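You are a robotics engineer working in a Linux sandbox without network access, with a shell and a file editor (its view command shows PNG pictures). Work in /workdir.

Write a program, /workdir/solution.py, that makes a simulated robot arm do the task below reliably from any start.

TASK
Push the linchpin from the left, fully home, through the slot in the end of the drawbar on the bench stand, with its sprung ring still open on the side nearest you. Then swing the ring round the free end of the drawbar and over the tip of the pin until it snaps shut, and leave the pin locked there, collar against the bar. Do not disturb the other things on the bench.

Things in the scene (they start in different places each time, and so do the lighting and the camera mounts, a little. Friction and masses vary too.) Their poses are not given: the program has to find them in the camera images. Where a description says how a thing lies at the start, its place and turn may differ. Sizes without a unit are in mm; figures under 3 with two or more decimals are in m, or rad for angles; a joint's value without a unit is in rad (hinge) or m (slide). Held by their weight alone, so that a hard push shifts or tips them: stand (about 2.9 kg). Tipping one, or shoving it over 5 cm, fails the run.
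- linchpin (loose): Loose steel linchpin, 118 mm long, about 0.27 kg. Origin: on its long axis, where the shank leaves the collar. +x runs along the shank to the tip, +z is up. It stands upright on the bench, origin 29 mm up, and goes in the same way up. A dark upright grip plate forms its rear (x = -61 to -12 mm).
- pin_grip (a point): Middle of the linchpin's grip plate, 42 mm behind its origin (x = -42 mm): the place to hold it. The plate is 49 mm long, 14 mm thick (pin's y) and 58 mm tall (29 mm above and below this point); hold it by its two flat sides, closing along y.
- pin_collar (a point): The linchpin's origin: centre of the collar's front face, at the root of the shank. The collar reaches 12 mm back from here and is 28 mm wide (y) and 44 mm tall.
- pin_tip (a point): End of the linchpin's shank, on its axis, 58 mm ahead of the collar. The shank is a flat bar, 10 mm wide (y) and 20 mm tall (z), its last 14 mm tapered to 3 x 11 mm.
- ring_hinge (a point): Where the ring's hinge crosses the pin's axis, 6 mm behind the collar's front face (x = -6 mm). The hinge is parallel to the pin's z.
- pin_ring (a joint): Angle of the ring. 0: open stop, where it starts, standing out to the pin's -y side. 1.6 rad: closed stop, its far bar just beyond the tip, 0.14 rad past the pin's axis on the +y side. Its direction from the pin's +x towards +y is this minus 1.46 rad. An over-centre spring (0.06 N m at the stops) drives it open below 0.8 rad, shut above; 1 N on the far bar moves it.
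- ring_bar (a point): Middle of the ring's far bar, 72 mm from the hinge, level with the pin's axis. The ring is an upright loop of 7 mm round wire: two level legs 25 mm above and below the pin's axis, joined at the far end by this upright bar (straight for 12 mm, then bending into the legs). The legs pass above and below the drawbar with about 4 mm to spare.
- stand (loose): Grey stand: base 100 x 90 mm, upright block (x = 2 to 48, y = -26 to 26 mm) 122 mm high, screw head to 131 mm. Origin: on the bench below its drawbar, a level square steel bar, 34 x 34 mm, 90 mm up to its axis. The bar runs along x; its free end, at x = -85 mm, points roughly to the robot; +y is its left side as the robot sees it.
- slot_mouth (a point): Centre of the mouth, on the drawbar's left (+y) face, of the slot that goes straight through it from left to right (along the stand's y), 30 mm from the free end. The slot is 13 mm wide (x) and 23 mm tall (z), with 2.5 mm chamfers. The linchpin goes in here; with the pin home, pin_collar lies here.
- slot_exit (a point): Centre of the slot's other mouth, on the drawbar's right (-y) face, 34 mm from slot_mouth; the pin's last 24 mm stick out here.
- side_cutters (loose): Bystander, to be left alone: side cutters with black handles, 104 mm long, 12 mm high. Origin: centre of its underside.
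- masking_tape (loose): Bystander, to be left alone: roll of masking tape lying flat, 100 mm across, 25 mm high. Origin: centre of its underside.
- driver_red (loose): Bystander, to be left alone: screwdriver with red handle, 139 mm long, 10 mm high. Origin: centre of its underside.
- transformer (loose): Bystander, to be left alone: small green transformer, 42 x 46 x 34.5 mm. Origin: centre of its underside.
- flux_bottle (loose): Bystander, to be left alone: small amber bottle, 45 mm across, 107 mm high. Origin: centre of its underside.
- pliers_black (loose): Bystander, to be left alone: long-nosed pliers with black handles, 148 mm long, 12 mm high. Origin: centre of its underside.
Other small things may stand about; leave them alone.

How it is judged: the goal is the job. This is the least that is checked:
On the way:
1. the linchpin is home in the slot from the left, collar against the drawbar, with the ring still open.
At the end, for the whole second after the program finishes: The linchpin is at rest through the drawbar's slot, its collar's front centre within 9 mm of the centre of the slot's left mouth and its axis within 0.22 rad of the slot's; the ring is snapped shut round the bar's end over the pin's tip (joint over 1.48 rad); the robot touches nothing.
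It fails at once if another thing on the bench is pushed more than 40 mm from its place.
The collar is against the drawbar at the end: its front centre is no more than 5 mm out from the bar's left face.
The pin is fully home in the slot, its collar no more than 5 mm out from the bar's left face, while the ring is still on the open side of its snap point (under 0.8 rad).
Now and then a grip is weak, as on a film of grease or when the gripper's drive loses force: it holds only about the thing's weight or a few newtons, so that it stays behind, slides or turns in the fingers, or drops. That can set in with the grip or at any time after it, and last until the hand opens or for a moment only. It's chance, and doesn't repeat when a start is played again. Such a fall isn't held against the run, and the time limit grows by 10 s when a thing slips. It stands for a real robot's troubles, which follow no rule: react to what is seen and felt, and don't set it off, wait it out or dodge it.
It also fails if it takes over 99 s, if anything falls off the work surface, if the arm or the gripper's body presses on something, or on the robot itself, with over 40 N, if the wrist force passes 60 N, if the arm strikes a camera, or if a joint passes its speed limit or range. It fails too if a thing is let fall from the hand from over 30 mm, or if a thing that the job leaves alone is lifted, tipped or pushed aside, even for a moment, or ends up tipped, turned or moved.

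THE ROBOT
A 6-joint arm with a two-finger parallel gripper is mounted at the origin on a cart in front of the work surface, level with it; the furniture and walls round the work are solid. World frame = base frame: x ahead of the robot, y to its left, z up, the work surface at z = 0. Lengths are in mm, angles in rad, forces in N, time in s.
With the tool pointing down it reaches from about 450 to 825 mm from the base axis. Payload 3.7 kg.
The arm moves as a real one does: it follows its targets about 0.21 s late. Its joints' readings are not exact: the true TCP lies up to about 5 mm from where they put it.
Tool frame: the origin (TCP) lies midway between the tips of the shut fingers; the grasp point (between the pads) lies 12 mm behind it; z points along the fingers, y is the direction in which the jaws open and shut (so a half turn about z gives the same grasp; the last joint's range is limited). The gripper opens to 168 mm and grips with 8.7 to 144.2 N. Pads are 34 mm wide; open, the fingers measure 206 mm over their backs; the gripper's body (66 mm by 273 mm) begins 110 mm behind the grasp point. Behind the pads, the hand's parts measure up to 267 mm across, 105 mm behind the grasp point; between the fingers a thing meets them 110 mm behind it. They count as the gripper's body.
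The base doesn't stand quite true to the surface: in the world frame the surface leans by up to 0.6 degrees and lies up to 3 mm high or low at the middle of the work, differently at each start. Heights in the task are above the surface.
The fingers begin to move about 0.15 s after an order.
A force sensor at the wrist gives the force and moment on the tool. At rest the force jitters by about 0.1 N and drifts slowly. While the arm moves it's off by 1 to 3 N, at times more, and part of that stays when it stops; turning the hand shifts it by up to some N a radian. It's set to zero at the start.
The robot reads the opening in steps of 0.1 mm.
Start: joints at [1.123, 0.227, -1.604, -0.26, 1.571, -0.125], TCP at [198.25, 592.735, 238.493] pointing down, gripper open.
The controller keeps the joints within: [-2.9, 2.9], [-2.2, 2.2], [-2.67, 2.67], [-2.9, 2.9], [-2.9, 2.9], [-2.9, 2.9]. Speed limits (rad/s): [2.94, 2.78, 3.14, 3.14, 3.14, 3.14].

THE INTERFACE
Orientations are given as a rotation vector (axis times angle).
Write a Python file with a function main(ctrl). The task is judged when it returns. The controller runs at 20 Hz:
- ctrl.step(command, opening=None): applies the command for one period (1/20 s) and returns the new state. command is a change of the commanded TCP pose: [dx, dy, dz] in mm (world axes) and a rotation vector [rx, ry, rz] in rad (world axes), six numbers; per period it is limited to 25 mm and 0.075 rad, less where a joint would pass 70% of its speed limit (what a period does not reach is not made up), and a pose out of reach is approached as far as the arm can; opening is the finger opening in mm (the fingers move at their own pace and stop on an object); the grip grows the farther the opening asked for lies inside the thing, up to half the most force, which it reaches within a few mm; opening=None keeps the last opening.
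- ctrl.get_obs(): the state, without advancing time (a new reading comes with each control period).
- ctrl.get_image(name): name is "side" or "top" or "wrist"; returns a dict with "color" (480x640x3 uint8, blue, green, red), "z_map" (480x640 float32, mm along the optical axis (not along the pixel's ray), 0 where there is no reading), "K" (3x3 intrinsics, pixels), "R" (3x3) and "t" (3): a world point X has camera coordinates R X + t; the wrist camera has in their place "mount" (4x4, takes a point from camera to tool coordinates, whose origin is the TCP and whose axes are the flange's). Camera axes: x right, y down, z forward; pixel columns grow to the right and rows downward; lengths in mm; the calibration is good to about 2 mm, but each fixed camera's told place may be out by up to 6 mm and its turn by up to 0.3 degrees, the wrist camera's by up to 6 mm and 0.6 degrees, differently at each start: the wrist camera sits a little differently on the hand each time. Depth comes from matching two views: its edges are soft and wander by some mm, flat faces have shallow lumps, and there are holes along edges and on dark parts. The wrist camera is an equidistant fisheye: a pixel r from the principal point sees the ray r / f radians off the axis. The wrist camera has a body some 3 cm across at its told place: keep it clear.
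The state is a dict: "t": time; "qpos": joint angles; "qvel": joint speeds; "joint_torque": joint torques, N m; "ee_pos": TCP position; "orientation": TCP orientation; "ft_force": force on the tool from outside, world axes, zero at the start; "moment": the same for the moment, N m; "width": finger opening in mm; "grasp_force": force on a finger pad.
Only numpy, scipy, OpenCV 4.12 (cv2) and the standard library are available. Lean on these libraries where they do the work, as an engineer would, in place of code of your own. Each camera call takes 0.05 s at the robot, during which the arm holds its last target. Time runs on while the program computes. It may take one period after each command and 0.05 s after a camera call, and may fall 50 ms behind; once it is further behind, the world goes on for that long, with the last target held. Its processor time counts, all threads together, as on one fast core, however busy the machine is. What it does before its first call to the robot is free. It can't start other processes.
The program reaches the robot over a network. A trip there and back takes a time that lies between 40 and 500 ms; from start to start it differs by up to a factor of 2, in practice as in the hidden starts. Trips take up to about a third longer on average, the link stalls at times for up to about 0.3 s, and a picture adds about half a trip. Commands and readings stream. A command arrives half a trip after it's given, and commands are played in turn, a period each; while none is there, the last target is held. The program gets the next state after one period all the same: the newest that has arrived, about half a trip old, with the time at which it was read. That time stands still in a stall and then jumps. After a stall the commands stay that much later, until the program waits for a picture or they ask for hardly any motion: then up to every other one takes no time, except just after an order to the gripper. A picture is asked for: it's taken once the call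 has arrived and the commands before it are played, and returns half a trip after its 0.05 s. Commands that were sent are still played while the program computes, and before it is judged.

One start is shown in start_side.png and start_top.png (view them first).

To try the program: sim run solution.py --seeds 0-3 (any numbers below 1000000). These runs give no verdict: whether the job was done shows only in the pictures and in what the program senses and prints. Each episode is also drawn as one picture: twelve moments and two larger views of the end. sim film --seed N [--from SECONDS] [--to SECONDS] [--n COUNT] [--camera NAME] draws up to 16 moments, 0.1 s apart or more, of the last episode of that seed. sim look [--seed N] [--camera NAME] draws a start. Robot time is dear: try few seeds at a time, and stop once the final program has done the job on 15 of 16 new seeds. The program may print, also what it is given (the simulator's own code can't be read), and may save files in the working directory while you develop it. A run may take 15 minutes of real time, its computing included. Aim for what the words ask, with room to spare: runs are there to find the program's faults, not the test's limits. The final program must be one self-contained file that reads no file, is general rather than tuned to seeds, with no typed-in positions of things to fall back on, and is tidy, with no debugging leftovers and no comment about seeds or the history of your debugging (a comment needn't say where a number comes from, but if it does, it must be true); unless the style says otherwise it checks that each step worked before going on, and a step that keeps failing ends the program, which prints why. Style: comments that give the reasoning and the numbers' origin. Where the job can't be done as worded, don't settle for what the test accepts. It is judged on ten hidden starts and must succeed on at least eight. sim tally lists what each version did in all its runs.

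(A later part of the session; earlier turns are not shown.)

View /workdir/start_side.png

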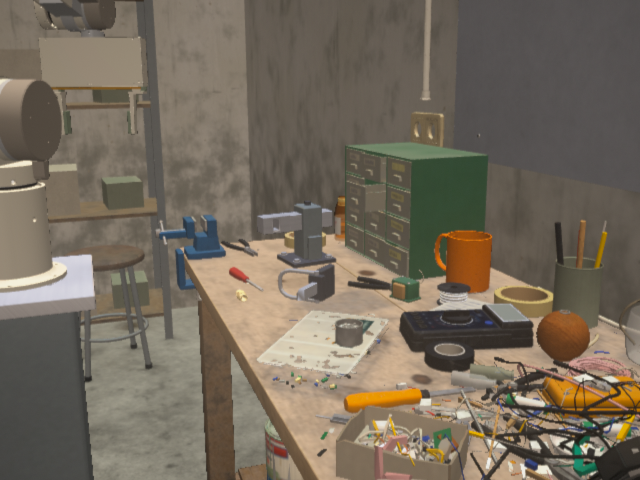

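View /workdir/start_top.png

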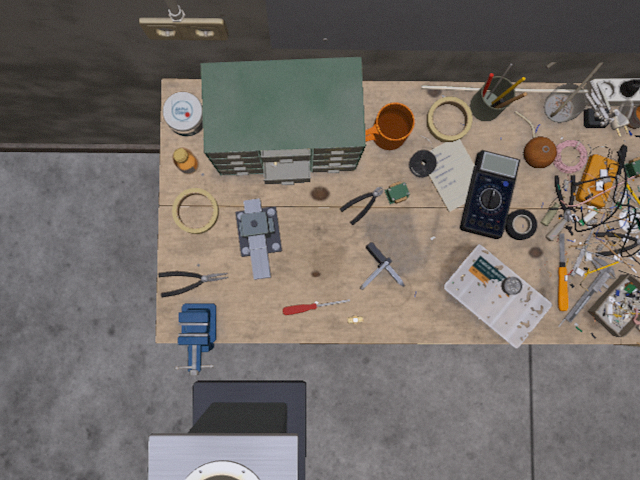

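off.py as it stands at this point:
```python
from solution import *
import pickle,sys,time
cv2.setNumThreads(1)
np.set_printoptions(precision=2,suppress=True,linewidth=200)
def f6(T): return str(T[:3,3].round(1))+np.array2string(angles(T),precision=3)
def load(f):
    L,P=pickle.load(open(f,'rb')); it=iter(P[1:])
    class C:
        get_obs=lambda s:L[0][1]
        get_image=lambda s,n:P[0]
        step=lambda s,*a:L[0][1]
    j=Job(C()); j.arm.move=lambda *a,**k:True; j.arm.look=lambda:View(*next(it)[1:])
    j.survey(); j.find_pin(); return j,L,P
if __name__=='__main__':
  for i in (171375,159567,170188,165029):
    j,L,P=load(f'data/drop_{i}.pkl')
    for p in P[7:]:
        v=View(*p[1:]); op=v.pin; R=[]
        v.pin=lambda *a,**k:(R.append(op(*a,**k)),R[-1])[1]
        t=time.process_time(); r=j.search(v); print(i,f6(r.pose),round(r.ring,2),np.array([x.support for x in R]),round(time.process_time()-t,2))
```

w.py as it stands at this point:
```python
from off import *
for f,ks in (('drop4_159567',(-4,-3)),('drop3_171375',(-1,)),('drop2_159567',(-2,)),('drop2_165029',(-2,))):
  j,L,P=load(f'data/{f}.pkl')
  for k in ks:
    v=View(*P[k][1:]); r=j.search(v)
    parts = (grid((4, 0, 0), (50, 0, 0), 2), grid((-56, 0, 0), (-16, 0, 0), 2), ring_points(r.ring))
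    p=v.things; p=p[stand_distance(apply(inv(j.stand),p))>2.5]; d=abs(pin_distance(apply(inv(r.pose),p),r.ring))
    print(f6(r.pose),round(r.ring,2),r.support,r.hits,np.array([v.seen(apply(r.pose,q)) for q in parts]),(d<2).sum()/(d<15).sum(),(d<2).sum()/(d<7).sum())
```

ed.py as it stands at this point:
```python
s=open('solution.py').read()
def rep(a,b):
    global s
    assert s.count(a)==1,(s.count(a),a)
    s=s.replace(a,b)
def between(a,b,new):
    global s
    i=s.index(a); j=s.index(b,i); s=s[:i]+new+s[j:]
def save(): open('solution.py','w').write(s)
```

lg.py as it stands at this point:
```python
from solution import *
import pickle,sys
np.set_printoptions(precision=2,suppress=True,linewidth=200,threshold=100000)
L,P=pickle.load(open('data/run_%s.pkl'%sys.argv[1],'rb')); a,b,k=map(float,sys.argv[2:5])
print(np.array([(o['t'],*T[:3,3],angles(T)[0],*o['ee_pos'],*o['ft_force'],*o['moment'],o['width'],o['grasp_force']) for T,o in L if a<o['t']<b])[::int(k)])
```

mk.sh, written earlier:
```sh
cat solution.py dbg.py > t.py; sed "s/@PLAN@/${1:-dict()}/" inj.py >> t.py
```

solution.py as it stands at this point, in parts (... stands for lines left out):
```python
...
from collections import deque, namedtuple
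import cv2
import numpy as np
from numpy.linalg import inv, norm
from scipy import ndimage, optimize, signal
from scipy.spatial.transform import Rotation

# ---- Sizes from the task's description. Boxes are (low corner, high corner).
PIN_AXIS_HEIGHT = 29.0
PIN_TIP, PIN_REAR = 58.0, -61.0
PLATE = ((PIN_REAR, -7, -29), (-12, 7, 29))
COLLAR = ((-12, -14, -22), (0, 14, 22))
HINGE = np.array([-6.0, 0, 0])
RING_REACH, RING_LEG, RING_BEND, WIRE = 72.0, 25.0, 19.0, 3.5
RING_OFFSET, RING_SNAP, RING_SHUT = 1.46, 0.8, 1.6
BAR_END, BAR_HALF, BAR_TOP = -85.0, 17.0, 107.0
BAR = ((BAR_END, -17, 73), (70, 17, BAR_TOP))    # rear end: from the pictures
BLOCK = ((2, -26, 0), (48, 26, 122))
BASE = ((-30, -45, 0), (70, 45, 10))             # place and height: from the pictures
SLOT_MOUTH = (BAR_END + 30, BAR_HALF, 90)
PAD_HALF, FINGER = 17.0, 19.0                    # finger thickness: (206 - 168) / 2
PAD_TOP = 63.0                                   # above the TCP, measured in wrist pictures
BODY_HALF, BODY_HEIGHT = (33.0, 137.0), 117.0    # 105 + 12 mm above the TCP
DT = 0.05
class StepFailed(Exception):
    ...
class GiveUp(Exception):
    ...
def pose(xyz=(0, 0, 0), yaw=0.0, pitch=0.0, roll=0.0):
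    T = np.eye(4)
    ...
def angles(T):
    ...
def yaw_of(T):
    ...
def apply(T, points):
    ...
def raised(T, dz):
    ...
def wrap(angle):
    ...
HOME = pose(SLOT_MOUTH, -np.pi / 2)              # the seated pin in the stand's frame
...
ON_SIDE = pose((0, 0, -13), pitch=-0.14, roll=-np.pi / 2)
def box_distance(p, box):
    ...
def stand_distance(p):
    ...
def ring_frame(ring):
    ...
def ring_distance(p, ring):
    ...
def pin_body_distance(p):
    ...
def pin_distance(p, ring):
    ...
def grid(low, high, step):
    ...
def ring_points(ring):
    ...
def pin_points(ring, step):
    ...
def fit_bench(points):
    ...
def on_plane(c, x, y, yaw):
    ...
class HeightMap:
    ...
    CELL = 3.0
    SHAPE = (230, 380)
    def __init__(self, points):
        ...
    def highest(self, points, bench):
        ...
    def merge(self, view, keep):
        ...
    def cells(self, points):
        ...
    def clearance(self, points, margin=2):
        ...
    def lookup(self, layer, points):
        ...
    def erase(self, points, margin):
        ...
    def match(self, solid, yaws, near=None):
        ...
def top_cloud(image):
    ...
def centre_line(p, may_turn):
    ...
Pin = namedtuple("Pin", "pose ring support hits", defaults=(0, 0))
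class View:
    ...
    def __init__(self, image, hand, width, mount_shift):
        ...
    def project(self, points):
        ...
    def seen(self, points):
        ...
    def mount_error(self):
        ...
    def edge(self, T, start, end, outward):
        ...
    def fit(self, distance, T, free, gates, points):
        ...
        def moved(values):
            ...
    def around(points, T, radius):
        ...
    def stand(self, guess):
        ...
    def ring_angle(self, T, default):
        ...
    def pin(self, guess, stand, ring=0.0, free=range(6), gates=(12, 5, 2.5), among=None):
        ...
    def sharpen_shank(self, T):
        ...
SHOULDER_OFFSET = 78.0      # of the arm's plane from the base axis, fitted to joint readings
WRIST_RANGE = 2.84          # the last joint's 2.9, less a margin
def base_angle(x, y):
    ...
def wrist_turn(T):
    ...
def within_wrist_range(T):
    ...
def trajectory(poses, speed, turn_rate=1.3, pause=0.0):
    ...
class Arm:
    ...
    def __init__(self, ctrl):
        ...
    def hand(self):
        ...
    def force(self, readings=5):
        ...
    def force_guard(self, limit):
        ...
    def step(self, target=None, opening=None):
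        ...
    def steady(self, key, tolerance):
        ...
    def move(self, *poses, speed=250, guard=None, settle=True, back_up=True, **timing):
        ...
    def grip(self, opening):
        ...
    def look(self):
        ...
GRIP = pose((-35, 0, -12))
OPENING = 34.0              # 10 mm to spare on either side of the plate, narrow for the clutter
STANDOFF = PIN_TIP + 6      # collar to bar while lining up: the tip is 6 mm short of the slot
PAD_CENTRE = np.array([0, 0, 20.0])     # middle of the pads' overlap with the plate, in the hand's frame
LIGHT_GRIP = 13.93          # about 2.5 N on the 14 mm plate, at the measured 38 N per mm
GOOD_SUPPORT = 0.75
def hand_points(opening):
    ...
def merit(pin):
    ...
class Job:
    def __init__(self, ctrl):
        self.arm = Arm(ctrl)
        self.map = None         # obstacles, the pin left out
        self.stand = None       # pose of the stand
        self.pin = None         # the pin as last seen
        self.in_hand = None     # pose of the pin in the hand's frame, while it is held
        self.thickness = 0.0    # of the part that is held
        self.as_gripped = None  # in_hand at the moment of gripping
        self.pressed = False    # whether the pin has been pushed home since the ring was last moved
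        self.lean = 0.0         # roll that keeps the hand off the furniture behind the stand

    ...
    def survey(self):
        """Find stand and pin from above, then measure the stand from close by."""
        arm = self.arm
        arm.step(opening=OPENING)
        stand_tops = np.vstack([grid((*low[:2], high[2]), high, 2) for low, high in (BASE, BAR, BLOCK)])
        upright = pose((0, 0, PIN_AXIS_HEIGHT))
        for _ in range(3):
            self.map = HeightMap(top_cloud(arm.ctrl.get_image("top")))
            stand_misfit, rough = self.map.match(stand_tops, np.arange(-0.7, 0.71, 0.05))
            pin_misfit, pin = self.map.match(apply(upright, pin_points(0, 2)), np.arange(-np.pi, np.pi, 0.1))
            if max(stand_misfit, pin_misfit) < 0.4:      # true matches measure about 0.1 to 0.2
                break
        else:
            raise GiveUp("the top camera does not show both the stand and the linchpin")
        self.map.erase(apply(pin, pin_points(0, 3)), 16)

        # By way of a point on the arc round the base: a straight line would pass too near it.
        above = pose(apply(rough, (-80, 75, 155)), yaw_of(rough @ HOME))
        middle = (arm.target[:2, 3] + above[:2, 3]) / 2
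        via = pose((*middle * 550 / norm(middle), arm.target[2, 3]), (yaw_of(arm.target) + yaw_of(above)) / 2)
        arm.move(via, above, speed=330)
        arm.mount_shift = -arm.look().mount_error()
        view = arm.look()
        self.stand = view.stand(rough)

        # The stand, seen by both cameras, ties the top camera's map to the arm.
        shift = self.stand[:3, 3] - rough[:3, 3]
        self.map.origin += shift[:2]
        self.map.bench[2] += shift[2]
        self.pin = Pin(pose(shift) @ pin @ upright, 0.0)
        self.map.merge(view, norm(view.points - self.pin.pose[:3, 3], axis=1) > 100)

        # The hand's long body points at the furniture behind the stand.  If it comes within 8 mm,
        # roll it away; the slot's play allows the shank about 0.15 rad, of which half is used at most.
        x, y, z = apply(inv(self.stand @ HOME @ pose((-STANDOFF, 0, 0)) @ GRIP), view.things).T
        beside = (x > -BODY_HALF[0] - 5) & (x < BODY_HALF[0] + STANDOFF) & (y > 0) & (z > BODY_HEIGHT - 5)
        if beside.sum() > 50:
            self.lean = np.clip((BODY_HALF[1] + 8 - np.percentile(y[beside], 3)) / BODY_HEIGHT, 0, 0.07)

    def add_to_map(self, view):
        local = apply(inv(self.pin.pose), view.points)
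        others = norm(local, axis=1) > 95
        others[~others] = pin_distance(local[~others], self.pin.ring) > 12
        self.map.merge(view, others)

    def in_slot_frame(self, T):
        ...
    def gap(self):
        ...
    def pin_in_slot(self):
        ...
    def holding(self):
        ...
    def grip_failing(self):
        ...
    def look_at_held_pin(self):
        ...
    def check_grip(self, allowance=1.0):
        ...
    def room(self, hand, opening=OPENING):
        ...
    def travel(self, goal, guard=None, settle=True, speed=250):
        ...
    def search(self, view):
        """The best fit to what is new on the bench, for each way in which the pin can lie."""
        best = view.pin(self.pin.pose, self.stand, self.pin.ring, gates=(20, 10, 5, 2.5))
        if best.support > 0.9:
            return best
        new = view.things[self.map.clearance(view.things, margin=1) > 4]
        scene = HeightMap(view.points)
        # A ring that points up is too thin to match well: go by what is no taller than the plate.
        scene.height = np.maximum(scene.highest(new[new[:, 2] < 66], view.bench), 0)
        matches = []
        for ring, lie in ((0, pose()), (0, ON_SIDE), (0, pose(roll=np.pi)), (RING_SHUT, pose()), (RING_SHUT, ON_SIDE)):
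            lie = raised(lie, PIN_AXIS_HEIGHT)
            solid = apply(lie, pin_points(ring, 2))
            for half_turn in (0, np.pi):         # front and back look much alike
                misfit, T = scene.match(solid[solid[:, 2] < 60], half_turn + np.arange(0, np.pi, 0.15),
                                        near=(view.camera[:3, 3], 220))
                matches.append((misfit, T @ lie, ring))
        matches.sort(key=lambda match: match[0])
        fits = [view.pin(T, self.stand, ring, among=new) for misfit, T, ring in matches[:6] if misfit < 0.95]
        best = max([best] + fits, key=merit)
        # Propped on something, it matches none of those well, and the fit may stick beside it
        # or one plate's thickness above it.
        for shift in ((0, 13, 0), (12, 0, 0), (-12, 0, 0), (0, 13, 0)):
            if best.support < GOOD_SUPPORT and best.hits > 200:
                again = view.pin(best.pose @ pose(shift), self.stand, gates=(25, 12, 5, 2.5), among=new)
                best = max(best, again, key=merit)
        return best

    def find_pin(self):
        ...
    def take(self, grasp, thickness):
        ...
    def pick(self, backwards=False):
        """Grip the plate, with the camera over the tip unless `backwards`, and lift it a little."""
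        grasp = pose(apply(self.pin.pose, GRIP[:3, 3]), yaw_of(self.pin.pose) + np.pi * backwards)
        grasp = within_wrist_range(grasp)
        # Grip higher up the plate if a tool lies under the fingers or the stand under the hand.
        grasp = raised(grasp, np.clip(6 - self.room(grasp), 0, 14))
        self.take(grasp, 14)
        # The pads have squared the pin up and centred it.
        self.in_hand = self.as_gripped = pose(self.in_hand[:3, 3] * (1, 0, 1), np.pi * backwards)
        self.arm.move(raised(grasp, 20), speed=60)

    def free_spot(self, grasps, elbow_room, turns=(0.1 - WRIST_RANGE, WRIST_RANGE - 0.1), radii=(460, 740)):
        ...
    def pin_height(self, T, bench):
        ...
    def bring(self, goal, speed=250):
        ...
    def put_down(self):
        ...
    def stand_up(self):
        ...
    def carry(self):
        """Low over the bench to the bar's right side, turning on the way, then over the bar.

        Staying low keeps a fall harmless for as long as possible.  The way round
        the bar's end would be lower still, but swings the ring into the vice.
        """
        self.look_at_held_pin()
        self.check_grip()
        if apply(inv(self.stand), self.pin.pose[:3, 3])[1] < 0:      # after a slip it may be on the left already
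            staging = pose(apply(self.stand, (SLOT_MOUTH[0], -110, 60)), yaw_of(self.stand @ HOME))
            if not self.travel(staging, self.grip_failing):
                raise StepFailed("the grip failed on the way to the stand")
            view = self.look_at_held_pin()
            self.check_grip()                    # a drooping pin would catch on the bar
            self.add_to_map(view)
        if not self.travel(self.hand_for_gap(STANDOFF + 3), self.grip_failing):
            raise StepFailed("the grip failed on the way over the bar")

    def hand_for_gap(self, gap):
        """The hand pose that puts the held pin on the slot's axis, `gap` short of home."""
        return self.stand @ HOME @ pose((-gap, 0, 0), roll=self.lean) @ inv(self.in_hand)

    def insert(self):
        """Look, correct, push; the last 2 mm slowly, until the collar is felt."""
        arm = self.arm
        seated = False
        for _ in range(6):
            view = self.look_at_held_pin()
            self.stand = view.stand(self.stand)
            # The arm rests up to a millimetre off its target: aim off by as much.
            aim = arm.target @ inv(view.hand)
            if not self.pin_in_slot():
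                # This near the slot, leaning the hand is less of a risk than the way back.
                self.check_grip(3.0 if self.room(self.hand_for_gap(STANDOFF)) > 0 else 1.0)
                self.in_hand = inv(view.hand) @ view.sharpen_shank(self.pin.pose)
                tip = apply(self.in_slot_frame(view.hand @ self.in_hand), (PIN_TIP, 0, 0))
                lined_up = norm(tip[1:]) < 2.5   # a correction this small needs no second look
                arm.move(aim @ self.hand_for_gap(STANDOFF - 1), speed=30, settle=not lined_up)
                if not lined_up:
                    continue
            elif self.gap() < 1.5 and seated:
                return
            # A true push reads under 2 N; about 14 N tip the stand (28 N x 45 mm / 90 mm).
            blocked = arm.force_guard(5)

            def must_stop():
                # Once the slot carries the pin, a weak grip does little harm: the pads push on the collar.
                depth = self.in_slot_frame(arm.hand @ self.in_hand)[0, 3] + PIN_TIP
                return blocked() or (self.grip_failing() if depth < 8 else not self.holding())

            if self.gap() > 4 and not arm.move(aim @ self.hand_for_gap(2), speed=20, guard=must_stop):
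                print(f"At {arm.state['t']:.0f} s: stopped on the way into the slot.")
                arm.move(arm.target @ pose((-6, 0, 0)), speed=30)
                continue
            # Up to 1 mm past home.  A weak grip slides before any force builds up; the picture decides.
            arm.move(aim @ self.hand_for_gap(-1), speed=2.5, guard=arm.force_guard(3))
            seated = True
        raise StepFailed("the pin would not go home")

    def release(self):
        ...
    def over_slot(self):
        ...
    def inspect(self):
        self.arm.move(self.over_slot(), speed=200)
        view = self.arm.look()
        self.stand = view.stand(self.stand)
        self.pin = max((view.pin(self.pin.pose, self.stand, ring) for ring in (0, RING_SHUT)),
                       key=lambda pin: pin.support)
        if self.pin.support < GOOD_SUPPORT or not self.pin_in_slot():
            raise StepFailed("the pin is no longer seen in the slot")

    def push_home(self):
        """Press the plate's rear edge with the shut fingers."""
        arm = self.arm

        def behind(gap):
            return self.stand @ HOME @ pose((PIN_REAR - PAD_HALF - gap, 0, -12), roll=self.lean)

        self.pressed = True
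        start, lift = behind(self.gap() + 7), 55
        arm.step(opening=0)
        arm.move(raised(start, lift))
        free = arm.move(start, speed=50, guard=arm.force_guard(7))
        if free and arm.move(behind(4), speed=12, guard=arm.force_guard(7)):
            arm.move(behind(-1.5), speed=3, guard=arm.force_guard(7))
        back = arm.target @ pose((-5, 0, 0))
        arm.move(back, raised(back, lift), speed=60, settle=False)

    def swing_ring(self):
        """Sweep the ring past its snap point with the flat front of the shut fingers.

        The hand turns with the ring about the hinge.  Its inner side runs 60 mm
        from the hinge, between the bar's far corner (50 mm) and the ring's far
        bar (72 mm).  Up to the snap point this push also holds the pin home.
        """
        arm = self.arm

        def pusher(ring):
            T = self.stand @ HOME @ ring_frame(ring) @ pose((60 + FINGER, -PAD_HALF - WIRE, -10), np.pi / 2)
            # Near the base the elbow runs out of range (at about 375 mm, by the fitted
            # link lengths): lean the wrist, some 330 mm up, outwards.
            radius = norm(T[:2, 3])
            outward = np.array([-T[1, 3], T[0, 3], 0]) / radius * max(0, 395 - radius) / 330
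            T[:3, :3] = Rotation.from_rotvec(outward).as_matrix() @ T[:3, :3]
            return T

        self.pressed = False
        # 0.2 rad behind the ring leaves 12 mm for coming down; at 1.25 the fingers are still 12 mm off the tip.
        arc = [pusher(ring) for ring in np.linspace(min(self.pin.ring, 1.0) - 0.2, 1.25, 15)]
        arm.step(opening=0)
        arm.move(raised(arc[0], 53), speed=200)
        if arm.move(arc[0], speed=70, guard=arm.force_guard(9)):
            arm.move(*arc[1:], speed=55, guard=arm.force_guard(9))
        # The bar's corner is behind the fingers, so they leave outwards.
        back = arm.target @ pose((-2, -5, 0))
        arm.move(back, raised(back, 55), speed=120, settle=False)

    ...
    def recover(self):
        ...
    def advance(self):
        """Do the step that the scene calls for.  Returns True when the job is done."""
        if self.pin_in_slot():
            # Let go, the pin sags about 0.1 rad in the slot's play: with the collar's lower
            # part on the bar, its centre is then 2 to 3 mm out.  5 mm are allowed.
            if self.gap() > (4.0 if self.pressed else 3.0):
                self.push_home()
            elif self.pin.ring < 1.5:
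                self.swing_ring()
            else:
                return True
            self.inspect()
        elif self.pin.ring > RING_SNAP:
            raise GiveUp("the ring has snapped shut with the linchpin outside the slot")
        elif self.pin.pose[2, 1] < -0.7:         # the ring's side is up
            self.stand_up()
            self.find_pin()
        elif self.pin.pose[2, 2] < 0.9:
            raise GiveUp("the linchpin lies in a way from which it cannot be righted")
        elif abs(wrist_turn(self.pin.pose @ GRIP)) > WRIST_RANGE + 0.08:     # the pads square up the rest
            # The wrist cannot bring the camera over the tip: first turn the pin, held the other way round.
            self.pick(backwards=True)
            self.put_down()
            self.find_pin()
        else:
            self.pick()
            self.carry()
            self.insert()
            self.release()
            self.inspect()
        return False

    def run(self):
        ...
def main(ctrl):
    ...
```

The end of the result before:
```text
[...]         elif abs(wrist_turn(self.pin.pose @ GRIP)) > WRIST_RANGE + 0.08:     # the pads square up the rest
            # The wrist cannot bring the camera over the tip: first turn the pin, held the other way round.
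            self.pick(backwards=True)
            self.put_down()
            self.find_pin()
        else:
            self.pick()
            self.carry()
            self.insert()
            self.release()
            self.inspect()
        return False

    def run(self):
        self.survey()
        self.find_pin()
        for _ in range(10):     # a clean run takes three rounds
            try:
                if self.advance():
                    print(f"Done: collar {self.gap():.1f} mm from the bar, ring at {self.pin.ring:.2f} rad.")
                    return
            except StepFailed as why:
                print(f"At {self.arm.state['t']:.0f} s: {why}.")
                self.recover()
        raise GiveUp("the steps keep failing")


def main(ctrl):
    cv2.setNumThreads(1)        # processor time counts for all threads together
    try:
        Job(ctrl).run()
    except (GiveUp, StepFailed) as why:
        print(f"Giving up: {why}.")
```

```bash
cd /workdir; cat > w.py <<'E'
from off import *
import glob
for f in sorted(glob.glob('data/run_*')):
    L,P=pickle.load(open(f,'rb'))
    if len(P)<8: continue
    v=View(*P[-1][1:]); p=v.things
    vi=p[(p[:,0]<440)&(p[:,0]>330)&(p[:,1]>0)&(p[:,1]<130)]; c=p[(p[:,2]>190)&(p[:,0]>650)]
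    print(f,[ (np.percentile(vi[vi[:,2]>h,0],99.5).round(),np.percentile(vi[vi[:,2]>h,1],.5).round()) for h in (60,78,90) if (vi[:,2]>h).any()].__repr__().replace('np.float64',''),vi[:,2].max().round(), np.percentile(c[:,0],3).round() if len(c) else None,len(c))
    v=View(*P[2][1:]); c=v.things; c=c[(c[:,2]>190)&(c[:,0]>650)]; print('     survey',len(c),np.percentile(c[:,0],[3,50]),np.percentile(c[:,1],[1,99]))
E
python3 w.py
```

```text
data/run_159567.pkl [((417.0), (24.0)), ((417.0), (24.0))] 90.0 709.0 1098
     survey 4274 [704.4  714.75] [-129.9     3.85]
data/run_160143.pkl [((421.0), (24.0)), ((421.0), (25.0))] 88.0 710.0 366
     survey 1287 [709.94 715.82] [-99.23 -17.92]
data/run_165029.pkl [((419.0), (22.0)), ((418.0), (23.0)), ((414.0), (24.0))] 92.0 704.0 1921
     survey 1455 [704.31 709.82] [-141.74  -66.18]
data/run_165802.pkl [((419.0), (22.0)), ((419.0), (23.0)), ((418.0), (24.0))] 93.0 None 0
     survey 542 [707.9  712.57] [-54.47 -17.88]
Traceback (most recent call last):
  File "/workdir/w.py", line 8, in <module>
    print(f,[ (np.percentile(vi[vi[:,2]>h,0],99.5).round(),np.percentile(vi[vi[:,2]>h,1],.5).round()) for h in (60,78,90) if (vi[:,2]>h).any()].__repr__().replace('np.float64',''),vi[:,2].max().round(), np.percentile(c[:,0],3).round() if len(c) else None,len(c))
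                                                                                                                                                                                    ~~~~~~~~~~~^^
ValueError: zero-size array to reduction operation maximum which has no identity
```

```bash
cd /workdir; python3 - <<'E'
from ed import *
rep('''        # By way of a point on the arc round the base: a straight line would pass too near it.
        above = pose(apply(rough, (-80, 75, 155)), yaw_of(rough @ HOME))
''','''        # From here the wrist camera sees the bar, and what the hand will pass on its way into the slot.
        above = pose(apply(rough, (SLOT_MOUTH[0], 150, 190)), yaw_of(rough @ HOME))
        # By way of a point on the arc round the base: a straight line would pass too near it.
''')
between("        # The hand's long body points","    def add_to_map",'''        # The hand's long body points at the furniture behind the stand, and should keep 6 mm off.
        # hand_for_gap() rolls it by `dodge` on a 105 mm arm and turns it twice as much on a 135 mm arm.
        x, y, z = apply(inv(self.stand @ HOME @ pose((-STANDOFF, 0, 0)) @ GRIP), view.things).T
        beside = (abs(x) < BODY_HALF[0] + 6) & (y > 100) & (z > BODY_HEIGHT - 5)
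        if beside.sum() > 30:
            self.dodge = np.clip((BODY_HALF[1] + 6 - np.percentile(y[beside], 2)) / (105 + 2 * 135), 0, 0.06)

''')
rep("        self.lean = 0.0         # roll that keeps","        self.dodge = 0.0        # angle that keeps")
between('''        """The hand pose that puts the held pin''',"    def insert",'''        """The hand pose that puts the held pin on the slot's axis, `gap` short of home.

        Dodging takes at most half of the slot's play: the pin slants about a point
        8 mm inside the mouth, and straightens as more of the shank goes in.
        """
        slant = pose((8, 0, 0), 2 * self.dodge * gap / STANDOFF, roll=self.dodge)
        return self.stand @ HOME @ slant @ pose((-8 - gap, 0, 0)) @ inv(self.in_hand)

''')
rep('''                tip = apply(self.in_slot_frame(view.hand @ self.in_hand), (PIN_TIP, 0, 0))
                lined_up = norm(tip[1:]) < 2.5   # a correction this small needs no second look
''','''                error = inv(self.hand_for_gap(STANDOFF) @ self.in_hand) @ view.hand @ self.in_hand
                lined_up = norm(apply(error, (PIN_TIP, 0, 0))[1:]) < 2.5     # so little needs no second look
''')
rep('''            if self.gap() > 4 and not arm.move(aim @ self.hand_for_gap(2), speed=20, guard=must_stop):''',
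'''            push = [aim @ self.hand_for_gap(gap) for gap in np.arange(56, 0, -6) if gap < self.gap() - 2]
            if push and not arm.move(*push, speed=20, guard=must_stop):''')
rep('''            staging = pose(apply(self.stand, (SLOT_MOUTH[0], -110, 60)), yaw_of(self.stand @ HOME))
''','''            # The pin hangs 43 mm up: if it slides out, it falls clear of the fingers and is not dragged.
            staging = pose(apply(self.stand, (BAR_END + 15, -110, 60)), yaw_of(self.stand @ HOME))
            staging = raised(staging, max(0, 8 - self.room(staging)))
''')
rep('''        """Press the plate's rear edge with the shut fingers."""''','''        """Press the plate's rear edge with the flat of one finger, the one that keeps the hand nearer the base."""''')
rep("pose((PIN_REAR - PAD_HALF - gap, 0, -12), roll=self.lean)","pose((PIN_REAR - PAD_HALF - gap, -FINGER / 2, -12), roll=2 * self.dodge)")
rep('''    def push_home''','''    def reinsert(self):
        """Grip again a pin that is well short of home: pushed from behind, it would sag and wedge."""
        self.take(self.pin.pose @ GRIP, PLATE_THICKNESS)
        self.as_gripped = self.in_hand
        self.insert()
        self.release()

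    def push_home''')
rep("self.take(grasp, 14)","self.take(grasp, PLATE_THICKNESS)")
rep("PIN_TIP, PIN_REAR = 58.0, -61.0","PIN_TIP, PIN_REAR, PLATE_THICKNESS = 58.0, -61.0, 14.0")
rep('''            if self.gap() > (4.0 if self.pressed else 3.0):
                self.push_home()
            elif self.pin.ring < 1.5:''','''            if self.gap() > 8:
                self.reinsert()
            elif self.gap() > (3.8 if self.pressed else 3.0):
                self.push_home()
            elif self.pin.ring < RING_SHUT - 0.07:       # it is read to about 0.03 rad''')
between("        self.pin = max((view.pin(self.pin.pose","    def reinsert",'''        for slid in (0, 12, 24):     # how far the pin may have come out since it was last seen
            guess = self.pin.pose @ pose((-slid, 0, 0))
            pin = max((view.pin(guess, self.stand, ring) for ring in (0, RING_SHUT)), key=merit)
            if pin.support > GOOD_SUPPORT:
                self.pin = pin
                if self.pin_in_slot():
                    return
        raise StepFailed("the pin is no longer seen in the slot")

''')
rep('''1.25, 15)]
''','''1.25, 15)]
        # Over the vice (90 mm high) push higher up: 22 mm more still catches the ring's upper leg.
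        lift = np.clip(6 - self.room(arc[0], 0), 0, 22)
        arc = [raised(T, lift) for T in arc]
''')
rep("arm.move(raised(arc[0], 53), speed=200)","arm.move(raised(arc[0], 53 - lift), speed=200)")
rep("some 330 mm up","313 mm up");rep("radius) / 330","radius) / 313")
rep('''        for ring, lie in ((0, pose()), (0, ON_SIDE), (0, pose(roll=np.pi)), (RING_SHUT, pose()), (RING_SHUT, ON_SIDE)):''',
'''        for ring, lie in ((0, pose()), (0, ON_SIDE), (0, pose(roll=np.pi)),
                          (RING_SHUT, pose()), (RING_SHUT, ON_SIDE)):''')
save()
E
sed -i 's/s\.lean/s.dodge/; s/open_ring/reinsert/' dbg.py; sh mk.sh; cat >> t.py <<'E'
_ins=Job.insert; N=[0]
def ins(s):
    _ins(s); N[0]+=1
    if N[0]==1 and ID[0]==188910: s.arm.move(s.arm.target@pose((-14,0,0)),speed=20)
Job.insert=ins
_sv=Job.survey
def sv(s):
    global WRIST_RANGE
    _sv(s)
    if ID[0]==188910: WRIST_RANGE=2.7; Job.free_spot.__defaults__=((-2.6,2.6),(460,740))
    if ID[0]==165029:
        s.dodge=.06; r=s.room; s.room=lambda h,o=34: -30 if o==0 else r(h,o)
Job.survey=sv
E
sim run t.py --seeds 20,4,28
```

```text
seed 20: ran (83.83 s, 1.77 s of it while the program computed)
  peaks (forces smoothed over 0.04 s; joint_speed as a share of its limit): {'wrist_N': 11.07, 'joint_speed': 0.49}
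  printed:
      5.1 survey           dF 4.3 id 188910 stand [601.7 -74.    1.3][ 0.    -0.013  0.002] mount [ 0.79  1.24 -3.09] lean 0.000
      9.3 find_pin         dF 3.0 [ 489.9 -334.9   31.7][2.671 0.022 0.008] ring -0.00 sup 1.00
     16.2 pick             dF 4.7 
     22.5 put_down         dF 3.5 
     26.7 find_pin         dF 3.0 [ 502.1 -340.7   31.9][-3.084  0.017  0.018] ring -0.00 sup 1.00
     31.5 pick             dF 4.1 
     32.0 look_at_held_pin dF 0.2 slot [283.8 -44.2 -37.7][-1.514  0.003  0.001] ring -0.00 sup 1.00 hand [35.6  0.2 10.7][-0.     0.018  0.   ] gf 72
     35.1 look_at_held_pin dF 0.1 slot [162.3 -14.7 -18.6][-0.     0.016 -0.013] ring -0.00 sup 1.00 hand [35.5  0.1 10.8][-0.     0.019  0.   ] gf 72
     38.7 carry            dF 3.3 
     39.3 look_at_held_pin dF 0.1 slot [-67.1   0.1   0.5][-0.    -0.002 -0.   ] ring 0.01 sup 1.00 hand [35.5  0.1 10.7][-0.     0.018 -0.   ] gf 72
     45.9 look_at_held_pin dF 1.0 slot [ 0.4  0.1 -0.3][0.    0.004 0.   ] ring 0.01 sup 1.00 hand [35.1  0.2 10.6][-0.     0.022 -0.   ] gf 72
     45.9 insert           dF 2.8 slot [-0.9 -0.4 -0.9][ 0.003  0.006 -0.   ] ring 0.01 sup 1.00
     51.4 inspect          dF 1.6 slot [-15.6  -0.3  -3.6][-0.001 -0.125  0.029] ring -0.00 sup 1.00
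     55.6 look_at_held_pin dF 0.3 slot [-15.1   0.2  -4. ][-0.001 -0.122  0.029] ring -0.00 sup 1.00 hand [35.6  0.3 11. ][-0.     0.003 -0.   ] gf 72
    At 57 s: stopped on the way into the slot.
     59.1 look_at_held_pin dF 1.6 slot [-21.5   0.1  -4.2][-0.004 -0.115  0.027] ring -0.00 sup 1.00 hand [35.4  0.1 11. ][-0.     0.006 -0.   ] gf 72
    At 61 s: stopped on the way into the slot.
     62.5 look_at_held_pin dF 0.7 slot [-27.3  -0.1  -6.1][ 0.002 -0.165  0.024] ring 0.01 sup 1.00 hand [35.   0.1  9.6][-0.    -0.054 -0.   ] gf 72
     67.3 look_at_held_pin dF 0.6 slot [0.3 0.  0. ][ 0.     0.003 -0.   ] ring 0.01 sup 1.00 hand [34.5  0.   9.6][-0.    -0.051 -0.   ] gf 72
     67.3 insert           dF 11.0 slot [-0.8  0.3 -0.1][-0.011  0.005  0.001] ring 0.01 sup 1.00
     69.2 reinsert         dF 11.3 
     71.1 inspect          dF 1.9 slot [-1.8 -0.3 -2. ][ 0.006 -0.095  0.039] ring -0.01 sup 1.00
     79.1 swing_ring       dF 2.3 
     82.1 inspect          dF 3.0 slot [-2.6  0.  -2.1][ 0.022 -0.087  0.003] ring 1.62 sup 1.00
    Done: collar 2.6 mm from the bar, ring at 1.62 rad.
    qmax [1.12 0.61 2.4  0.97 1.63 2.7 ]
seed 4: ran (42.58 s, 1.24 s of it while the program computed)
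  peaks (forces smoothed over 0.04 s; joint_speed as a share of its limit): {'wrist_N': 4.72, 'joint_speed': 0.49}
  printed:
      5.4 survey           dF 4.6 id 165029 stand [ 593.6 -150.6    4.4][-0.214 -0.     0.003] mount [-0.31  1.19  3.76] lean 0.000
      8.9 find_pin         dF 2.6 [ 522.6 -344.    34.4][-2.268  0.001  0.011] ring -0.00 sup 1.00
     13.4 pick             dF 3.7 
     13.9 look_at_held_pin dF 0.2 slot [220.6  27.2 -42.7][-0.483  0.06   0.001] ring 0.01 sup 1.00 hand [34.7  0.2  8.2][0.    0.064 0.   ] gf 72
     16.1 look_at_held_pin dF 0.2 slot [161.2 -14.7 -21.1][-0.    0.06 -0.  ] ring 0.01 sup 1.00 hand [34.4  0.2  8.2][0.    0.064 0.   ] gf 72
     19.7 carry            dF 2.8 
     20.1 look_at_held_pin dF 0.3 slot [-66.4  -9.4   0.6][ 0.126 -0.001  0.06 ] ring 0.01 sup 1.00 hand [34.7  0.1  8.3][0.    0.064 0.   ] gf 72
     27.1 look_at_held_pin dF 2.6 slot [ 0.5 -0.4  0.2][-0.002 -0.003  0.059] ring 0.01 sup 1.00 hand [34.6  0.3  8.2][0.    0.062 0.   ] gf 72
     27.1 insert           dF 3.1 slot [-0.1 -0.5 -0.7][ 0.003 -0.002  0.058] ring 0.01 sup 1.00
     30.8 inspect          dF 1.6 slot [-1.9 -0.6 -2.1][-0.018 -0.09   0.051] ring 0.01 sup 1.00
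     38.3 swing_ring       dF 2.3 
     41.0 inspect          dF 2.4 slot [-2.4 -1.  -2.1][ 0.011 -0.092 -0.025] ring 1.61 sup 1.00
    Done: collar 2.4 mm from the bar, ring at 1.61 rad.
    qmax [1.12 0.59 2.32 0.94 1.57 1.69]
seed 28: ran (64.38 s, 1.16 s of it while the program computed)
  peaks (forces smoothed over 0.04 s; joint_speed as a share of its limit): {'wrist_N': 41.89, 'joint_speed': 0.49}
  printed:
      4.9 survey           dF 2.7 id 181265 stand [559.5 -45.    4.9][-0.244 -0.005 -0.003] mount [-2.12 -1.97  2.59] lean 0.000
      8.6 find_pin         dF 2.4 [ 499.7 -290.5   32.6][-0.125 -0.017  0.009] ring -0.00 sup 1.00
     12.9 pick             dF 3.7 
     13.3 look_at_held_pin dF 0.3 slot [269.7  55.3 -42.8][ 1.689 -0.012  0.003] ring -0.00 sup 1.00 hand [33.6 -0.4  9.7][ 0.    -0.015  0.   ] gf 72
     16.5 look_at_held_pin dF 0.2 slot [160.1 -15.2 -19.2][ 0.    -0.013 -0.005] ring -0.00 sup 1.00 hand [33.5 -0.4  9.8][-0.    -0.014  0.   ] gf 72
     20.0 carry            dF 2.8 
     20.5 look_at_held_pin dF 0.1 slot [-67.3   0.2   0.9][-0.  0. -0.] ring -0.00 sup 1.00 hand [33.7 -0.3  9.7][-0.    -0.012  0.   ] gf 72
     26.8 look_at_held_pin dF 0.2 slot [ 0.7  0.1 -0.1][ 0.    -0.003 -0.   ] ring -0.00 sup 1.00 hand [33.6 -0.1  9.8][-0.    -0.015 -0.   ] gf 72
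     26.8 insert           dF 2.6 slot [-0.4 -0.7  0.3][-0.002 -0.002 -0.001] ring -0.00 sup 1.00
     30.3 inspect          dF 1.5 slot [-1.8 -1.3 -2. ][-0.002 -0.096  0.039] ring -0.01 sup 1.00
     39.0 swing_ring       dF 45.4 
     42.8 inspect          dF 2.7 slot [-2.7 -2.4 -2.2][ 0.093 -0.097  0.002] ring -0.01 sup 1.00
     50.5 swing_ring       dF 2.2 
     53.1 inspect          dF 2.8 slot [-3.2 -1.3 -2.1][ 0.08  -0.093 -0.004] ring 1.60 sup 1.00
     61.2 push_home        dF 3.5 
     62.8 inspect          dF 1.2 slot [-2.  -1.4 -2.2][ 0.007 -0.091  0.006] ring 1.60 sup 1.00
    Done: collar 2.0 mm from the bar, ring at 1.60 rad.
    qmax [1.12 0.43 2.49 1.02 1.59 1.91]
seed 4 drawn, picture: /workdir/pics/film_37_4.png
seed 20 drawn, picture: /workdir/pics/film_37_20.png
seed 28 drawn, picture: /workdir/pics/film_37_28.png
3 run
```

```bash
cd /workdir; python3 lg.py 181265 30 39 3;  python3 lg.py 181265 43 47 6; cat > w.py <<'E'
from off import *
j,L,P=load('data/run_181265.pkl')
I=[p[1]['color'] for p in P[1:] if 29<p[0]<44]
a=cv2.applyColorMap(np.clip(j.map.height*2,0,255).astype('uint8'),cv2.COLORMAP_TURBO)
cv2.imwrite('a.png',np.hstack(I+[cv2.resize(a[::-1,::-1][80:200,120:220],None,fx=4,fy=4,interpolation=0)]))
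import glob
for f in ('165029','181265','188910'):
    L,P=pickle.load(open(f'data/run_{f}.pkl','rb')); j,_,_=load(f'data/run_{f}.pkl'); v=View(*P[2][1:])
    x,y,z=apply(inv(j.stand @ HOME @ pose((-STANDOFF, 0, 0)) @ GRIP), v.things).T; b=(abs(x)<39)&(y>100)&(z>112); print(f,j.dodge,b.sum(),np.percentile(y[b],[2,50]) if b.any() else 0,np.percentile(x[b],[0,100]) if b.any() else 0)
E
python3 w.py
```

View /workdir/a.png

```text
[[ 30.26 512.67  40.8  136.89  -1.81 512.89  41.16 137.8   -0.2   -0.05  -0.04  -0.01   0.     0.    34.02   0.  ]
 [ 30.57 512.03  40.74 136.89  -1.81 512.88  41.23 137.8   -0.14   0.03   0.05   0.    -0.01  -0.    34.02   0.  ]
 [ 30.71 503.92  40.06 136.86  -1.82 512.88  41.24 137.8   -0.26  -0.02   0.09   0.     0.     0.    34.02   0.  ]
 [ 30.86 482.3   38.23 136.77  -1.85 512.67  41.25 137.74  -0.15   0.03  -0.06   0.    -0.03  -0.01  25.55   0.  ]
 [ 31.   457.93  36.18 136.67  -1.89 509.77  41.42 137.24   1.     0.5   -0.3    0.01  -0.13  -0.     4.82   0.  ]
 [ 31.13 445.86  35.16 136.62  -1.9  499.45  40.76 136.62   0.38   0.59  -0.25   0.    -0.13  -0.     0.44   0.  ]
 [ 31.31 444.01  35.   136.62  -1.91 476.64  38.4  138.19   0.27   0.09   0.68  -0.02   0.04  -0.01   0.44   0.  ]
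 [ 31.47 444.01  35.   136.62  -1.91 457.95  36.6  139.45  -2.09   0.44  -0.44  -0.02   0.14  -0.01   0.44   0.  ]
 [ 31.58 444.01  35.   136.62  -1.91 450.06  35.82 139.69  -1.39  -0.25   0.88  -0.01   0.12   0.     0.44   0.  ]
 [ 31.67 444.01  35.   136.62  -1.91 447.24  35.55 138.98  -0.71  -0.1    0.48  -0.02   0.06  -0.01   0.44   0.  ]
 [ 31.9  444.01  35.   136.62  -1.91 444.36  35.38 136.87  -0.17   0.05  -0.05   0.     0.01  -0.01   0.44   0.  ]
 [ 32.06 444.01  35.   136.39  -1.91 444.26  35.37 137.21  -0.02   0.21   0.07  -0.01  -0.    -0.01   0.44   0.  ]
 [ 32.22 444.01  35.   133.54  -1.91 444.25  35.41 137.44  -0.05   0.16   0.25  -0.02   0.    -0.     0.44   0.  ]
 [ 32.35 444.01  35.   125.89  -1.91 444.21  35.43 137.44  -0.18   0.29   0.3   -0.01  -0.    -0.     0.44   0.  ]
 [ 32.51 444.01  35.   115.62  -1.91 444.25  35.43 137.    -0.2    0.19   0.54  -0.01   0.01   0.     0.44   0.  ]
 [ 32.66 444.01  35.   105.12  -1.91 444.65  35.4  133.2    0.02   0.86   0.41  -0.01  -0.01  -0.01   0.44   0.  ]
 [ 32.79 444.01  35.    95.11  -1.91 444.34  35.44 125.92  -0.67   0.44   0.02   0.    -0.01  -0.     0.44   0.  ]
 [ 32.96 444.01  35.    88.33  -1.91 444.13  35.46 114.76  -0.35   0.31   0.19   0.    -0.    -0.01   0.44   0.  ]
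 [ 33.07 444.01  35.    86.19  -1.91 444.05  35.47 107.25   0.1    0.37   0.22  -0.    -0.     0.     0.44   0.  ]
 [ 33.24 444.01  35.    86.07  -1.91 443.75  35.49  95.81  -0.39  -0.78   0.18  -0.01  -0.01  -0.     0.44   0.  ]
 [ 33.41 444.01  35.    86.07  -1.91 443.68  35.5   89.16  -0.28   0.03  -0.3   -0.01   0.    -0.     0.44   0.  ]
 [ 33.56 444.01  35.    86.07  -1.91 444.17  35.45  87.7   -0.26   0.03   0.19  -0.    -0.    -0.01   0.44   0.  ]
 [ 33.71 444.01  35.    86.07  -1.91 444.53  35.42  87.67  -0.33   0.03   0.22  -0.01  -0.01  -0.01   0.44   0.  ]
 [ 33.84 442.49  32.44  86.08  -1.87 444.46  35.43  87.43  -0.3    0.27  -0.01  -0.01   0.01  -0.01   0.44   0.  ]
 [ 34.   438.65  25.41  86.09  -1.77 444.32  35.44  87.16  -0.43   0.16   0.22  -0.     0.01   0.     0.44   0.  ]
 [ 34.16 435.42  17.83  86.11  -1.67 443.62  34.83  86.59  -0.03   0.18  -0.09   0.03  -0.04  -0.02   0.44   0.  ]
 [ 34.27 432.97   9.97  86.13  -1.57 441.77  32.31  86.11  -0.15   0.14   0.33   0.03  -0.03  -0.01   0.44   0.  ]
 [ 34.44 431.33   1.9   86.16  -1.47 438.48  25.3   86.47  -0.33  -0.18  -0.15   0.    -0.01  -0.     0.44   0.  ]
 [ 34.61 430.51  -6.3   86.2   -1.37 435.35  17.2   86.7   -1.54   1.23  -0.18   0.31   0.17  -0.01   0.44   0.63]
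 [ 34.73 430.46 -11.54  86.23  -1.3  435.    14.95  87.47  25.13  18.38 -18.54   5.07  -7.51  -0.7    0.44  13.5 ]
 [ 34.91 431.39  -5.87  86.42  -1.36 434.76   7.81  88.53   0.     2.88   2.15   0.65  -0.09   0.01   0.44   0.71]
 [ 35.06 432.84   3.    86.71  -1.46 431.28  -6.17  87.09   0.2    1.13   0.23   0.21  -0.17   0.04   0.44   0.55]
 [ 35.21 434.25  11.67  86.99  -1.56 431.01  -8.53  86.96  -0.03   0.13   0.65   0.16  -0.11   0.04   0.44   0.43]
 [ 35.36 434.84  15.26  87.11  -1.6  431.35  -3.54  87.08  -0.17   0.43   0.58   0.15   0.17  -0.01   0.44   0.48]
 [ 35.49 434.85  15.3   87.11  -1.6  432.47   3.66  87.31  -1.73   0.81  -0.29   0.18   0.25  -0.     0.44   0.48]
 [ 35.66 434.85  15.3   87.11  -1.6  432.8    7.43  87.28  -9.75 -19.21   5.    -5.54   2.71   0.51   0.44  10.93]
 [ 35.81 434.85  15.3   87.11  -1.6  432.67   7.54  87.18 -12.48 -25.72   5.76  -7.23   3.56   0.64   0.44  14.08]
 [ 35.96 434.85  15.3   87.11  -1.6  432.66   7.65  87.15 -12.9  -26.68   5.72  -7.44   3.67   0.65   0.44  14.43]
 [ 36.12 434.85  15.3   87.11  -1.6  432.67   7.71  87.15 -12.83 -26.63   5.37  -7.43   3.63   0.64   0.44  14.41]
 [ 36.27 434.85  15.3   87.11  -1.6  432.68   7.74  87.15 -12.79 -26.67   5.36  -7.41   3.6    0.64   0.44  14.36]
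 [ 36.42 434.85  15.3   87.11  -1.6  432.68   7.74  87.15 -12.84 -26.65   5.42  -7.39   3.62   0.64   0.44  14.34]
 [ 36.53 434.85  15.3   87.11  -1.6  432.68   7.75  87.15 -12.85 -26.52   5.44  -7.4    3.61   0.64   0.44  14.34]
 [ 36.71 434.85  15.3   87.11  -1.6  432.68   7.75  87.15 -12.64 -26.53   5.33  -7.39   3.6    0.64   0.44  14.33]
 [ 36.83 434.85  15.3   87.11  -1.6  432.68   7.75  87.16 -12.76 -26.59   5.39  -7.38   3.6    0.65   0.44  14.33]
 [ 37.01 434.85  15.3   87.11  -1.6  432.68   7.75  87.16 -12.78 -26.54   5.33  -7.39   3.61   0.65   0.44  14.33]
 [ 37.12 434.85  15.3   87.11  -1.6  432.68   7.75  87.16 -12.83 -26.48   5.3   -7.39   3.62   0.64   0.44  14.33]
 [ 37.32 434.85  15.3   87.11  -1.6  432.68   7.75  87.15 -12.85 -26.47   5.45  -7.39   3.61   0.64   0.44  14.33]
 [ 37.45 434.85  15.3   87.11  -1.6  432.68   7.75  87.16 -12.77 -26.44   5.38  -7.39   3.6    0.63   0.44  14.33]
 [ 37.6  434.85  15.3   87.11  -1.6  432.69   7.75  87.16 -12.68 -26.62   5.3   -7.39   3.6    0.65   0.44  14.33]
 [ 37.77 434.85  15.3   87.11  -1.6  432.68   7.75  87.15 -12.77 -26.44   5.28  -7.39   3.59   0.64   0.44  14.33]
 [ 37.88 434.85  15.3   87.11  -1.6  432.68   7.75  87.16 -12.88 -26.54   5.4   -7.39   3.61   0.64   0.44  14.33]
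 [ 38.05 432.01   8.04  87.62  -1.6  432.68   7.75  87.16 -12.79 -26.63   5.35  -7.38   3.6    0.64   0.44  14.33]
 [ 38.19 429.8    9.    92.75  -1.6  432.68   7.75  87.15 -12.85 -26.49   5.41  -7.39   3.61   0.65   0.44  14.33]
 [ 38.36 428.01   9.78 106.08  -1.6  432.63   7.75  87.13 -10.84 -27.2    5.93  -7.58   3.09   0.64   0.44  14.69]
 [ 38.52 427.75   9.89 123.36  -1.6  431.47   7.81  88.24  17.03 -31.41 -27.42  -9.19  -5.27   0.44   0.44  16.48]
 [ 38.65 427.75   9.89 136.61  -1.6  429.86  16.62  93.16  -0.36   2.    -0.46   0.1    0.    -0.     0.44   0.  ]
 [ 38.79 427.75   9.89 141.67  -1.6  429.43  17.75 106.24  -0.55   0.22  -0.49  -0.01  -0.    -0.01   0.44   0.  ]
 [ 38.96 427.75   9.89 142.11  -1.6  430.08  17.79 124.59  -0.08  -0.61   1.23  -0.04  -0.01  -0.01   0.44   0.  ]]
[[ 43.09 513.53  48.35 137.78  -1.8  513.64  48.37 137.79  -0.53   0.01   0.18  -0.08   0.02  -0.01   0.44   0.  ]
 [ 43.38 492.14  43.71 137.47  -1.83 513.64  48.37 137.79  -0.33  -0.11   0.05  -0.07   0.04  -0.01   0.44   0.  ]
 [ 43.68 448.47  34.23 136.82  -1.89 504.37  47.4  136.72   0.36   0.67  -0.66  -0.02  -0.12  -0.     0.44   0.  ]
 [ 43.99 443.05  33.06 136.74  -1.89 463.65  37.79 138.52  -1.99  -0.82   0.83  -0.05   0.13  -0.01   0.44   0.  ]
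 [ 44.25 443.05  33.06 136.74  -1.89 446.27  33.74 138.24  -0.77  -0.25   0.6   -0.03   0.05  -0.01   0.44   0.  ]
 [ 44.57 443.05  33.06 136.74  -1.89 443.12  33.23 136.22  -0.06   0.19  -0.24  -0.02  -0.     0.     0.44   0.  ]
 [ 44.88 443.05  33.06 131.62  -1.89 443.08  33.09 136.68  -0.07   0.14   0.01  -0.02   0.01  -0.01   0.44   0.  ]
 [ 45.2  443.05  33.06 112.25  -1.89 443.25  33.05 136.     0.08   0.27   0.54  -0.01  -0.    -0.01   0.44   0.  ]
 [ 45.49 443.05  33.06  97.33  -1.89 443.11  33.06 122.57  -0.63  -0.13   0.24  -0.01   0.    -0.01   0.44   0.  ]
 [ 45.78 443.05  33.06  96.07  -1.89 442.63  33.11 103.63  -0.34  -0.3    0.06  -0.01  -0.01  -0.     0.44   0.  ]
 [ 46.09 443.05  33.06  96.07  -1.89 443.07  33.06  96.76  -0.51   0.13   0.11  -0.01  -0.    -0.01   0.44   0.  ]
 [ 46.39 441.55  30.48  96.07  -1.86 443.24  33.05  96.44  -0.21   0.08   0.07  -0.02   0.    -0.     0.44   0.  ]
 [ 46.68 434.65  15.79  96.1   -1.66 442.45  32.41  95.67  -0.56   0.37  -0.2    0.04  -0.03  -0.     0.44   0.  ]
 [ 46.98 430.73  -0.19  96.16  -1.46 437.43  21.68  95.93  -0.06  -0.45   0.19  -0.01   0.     0.     0.44   0.  ]]
165029 0.0 6058 [146.78 158.33] [-38.98  39.  ]
181265 0.0 644 [191.99 195.11] [16.87 38.97]
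188910 0.0 458 [167.3  170.38] [28.57 38.99]
```

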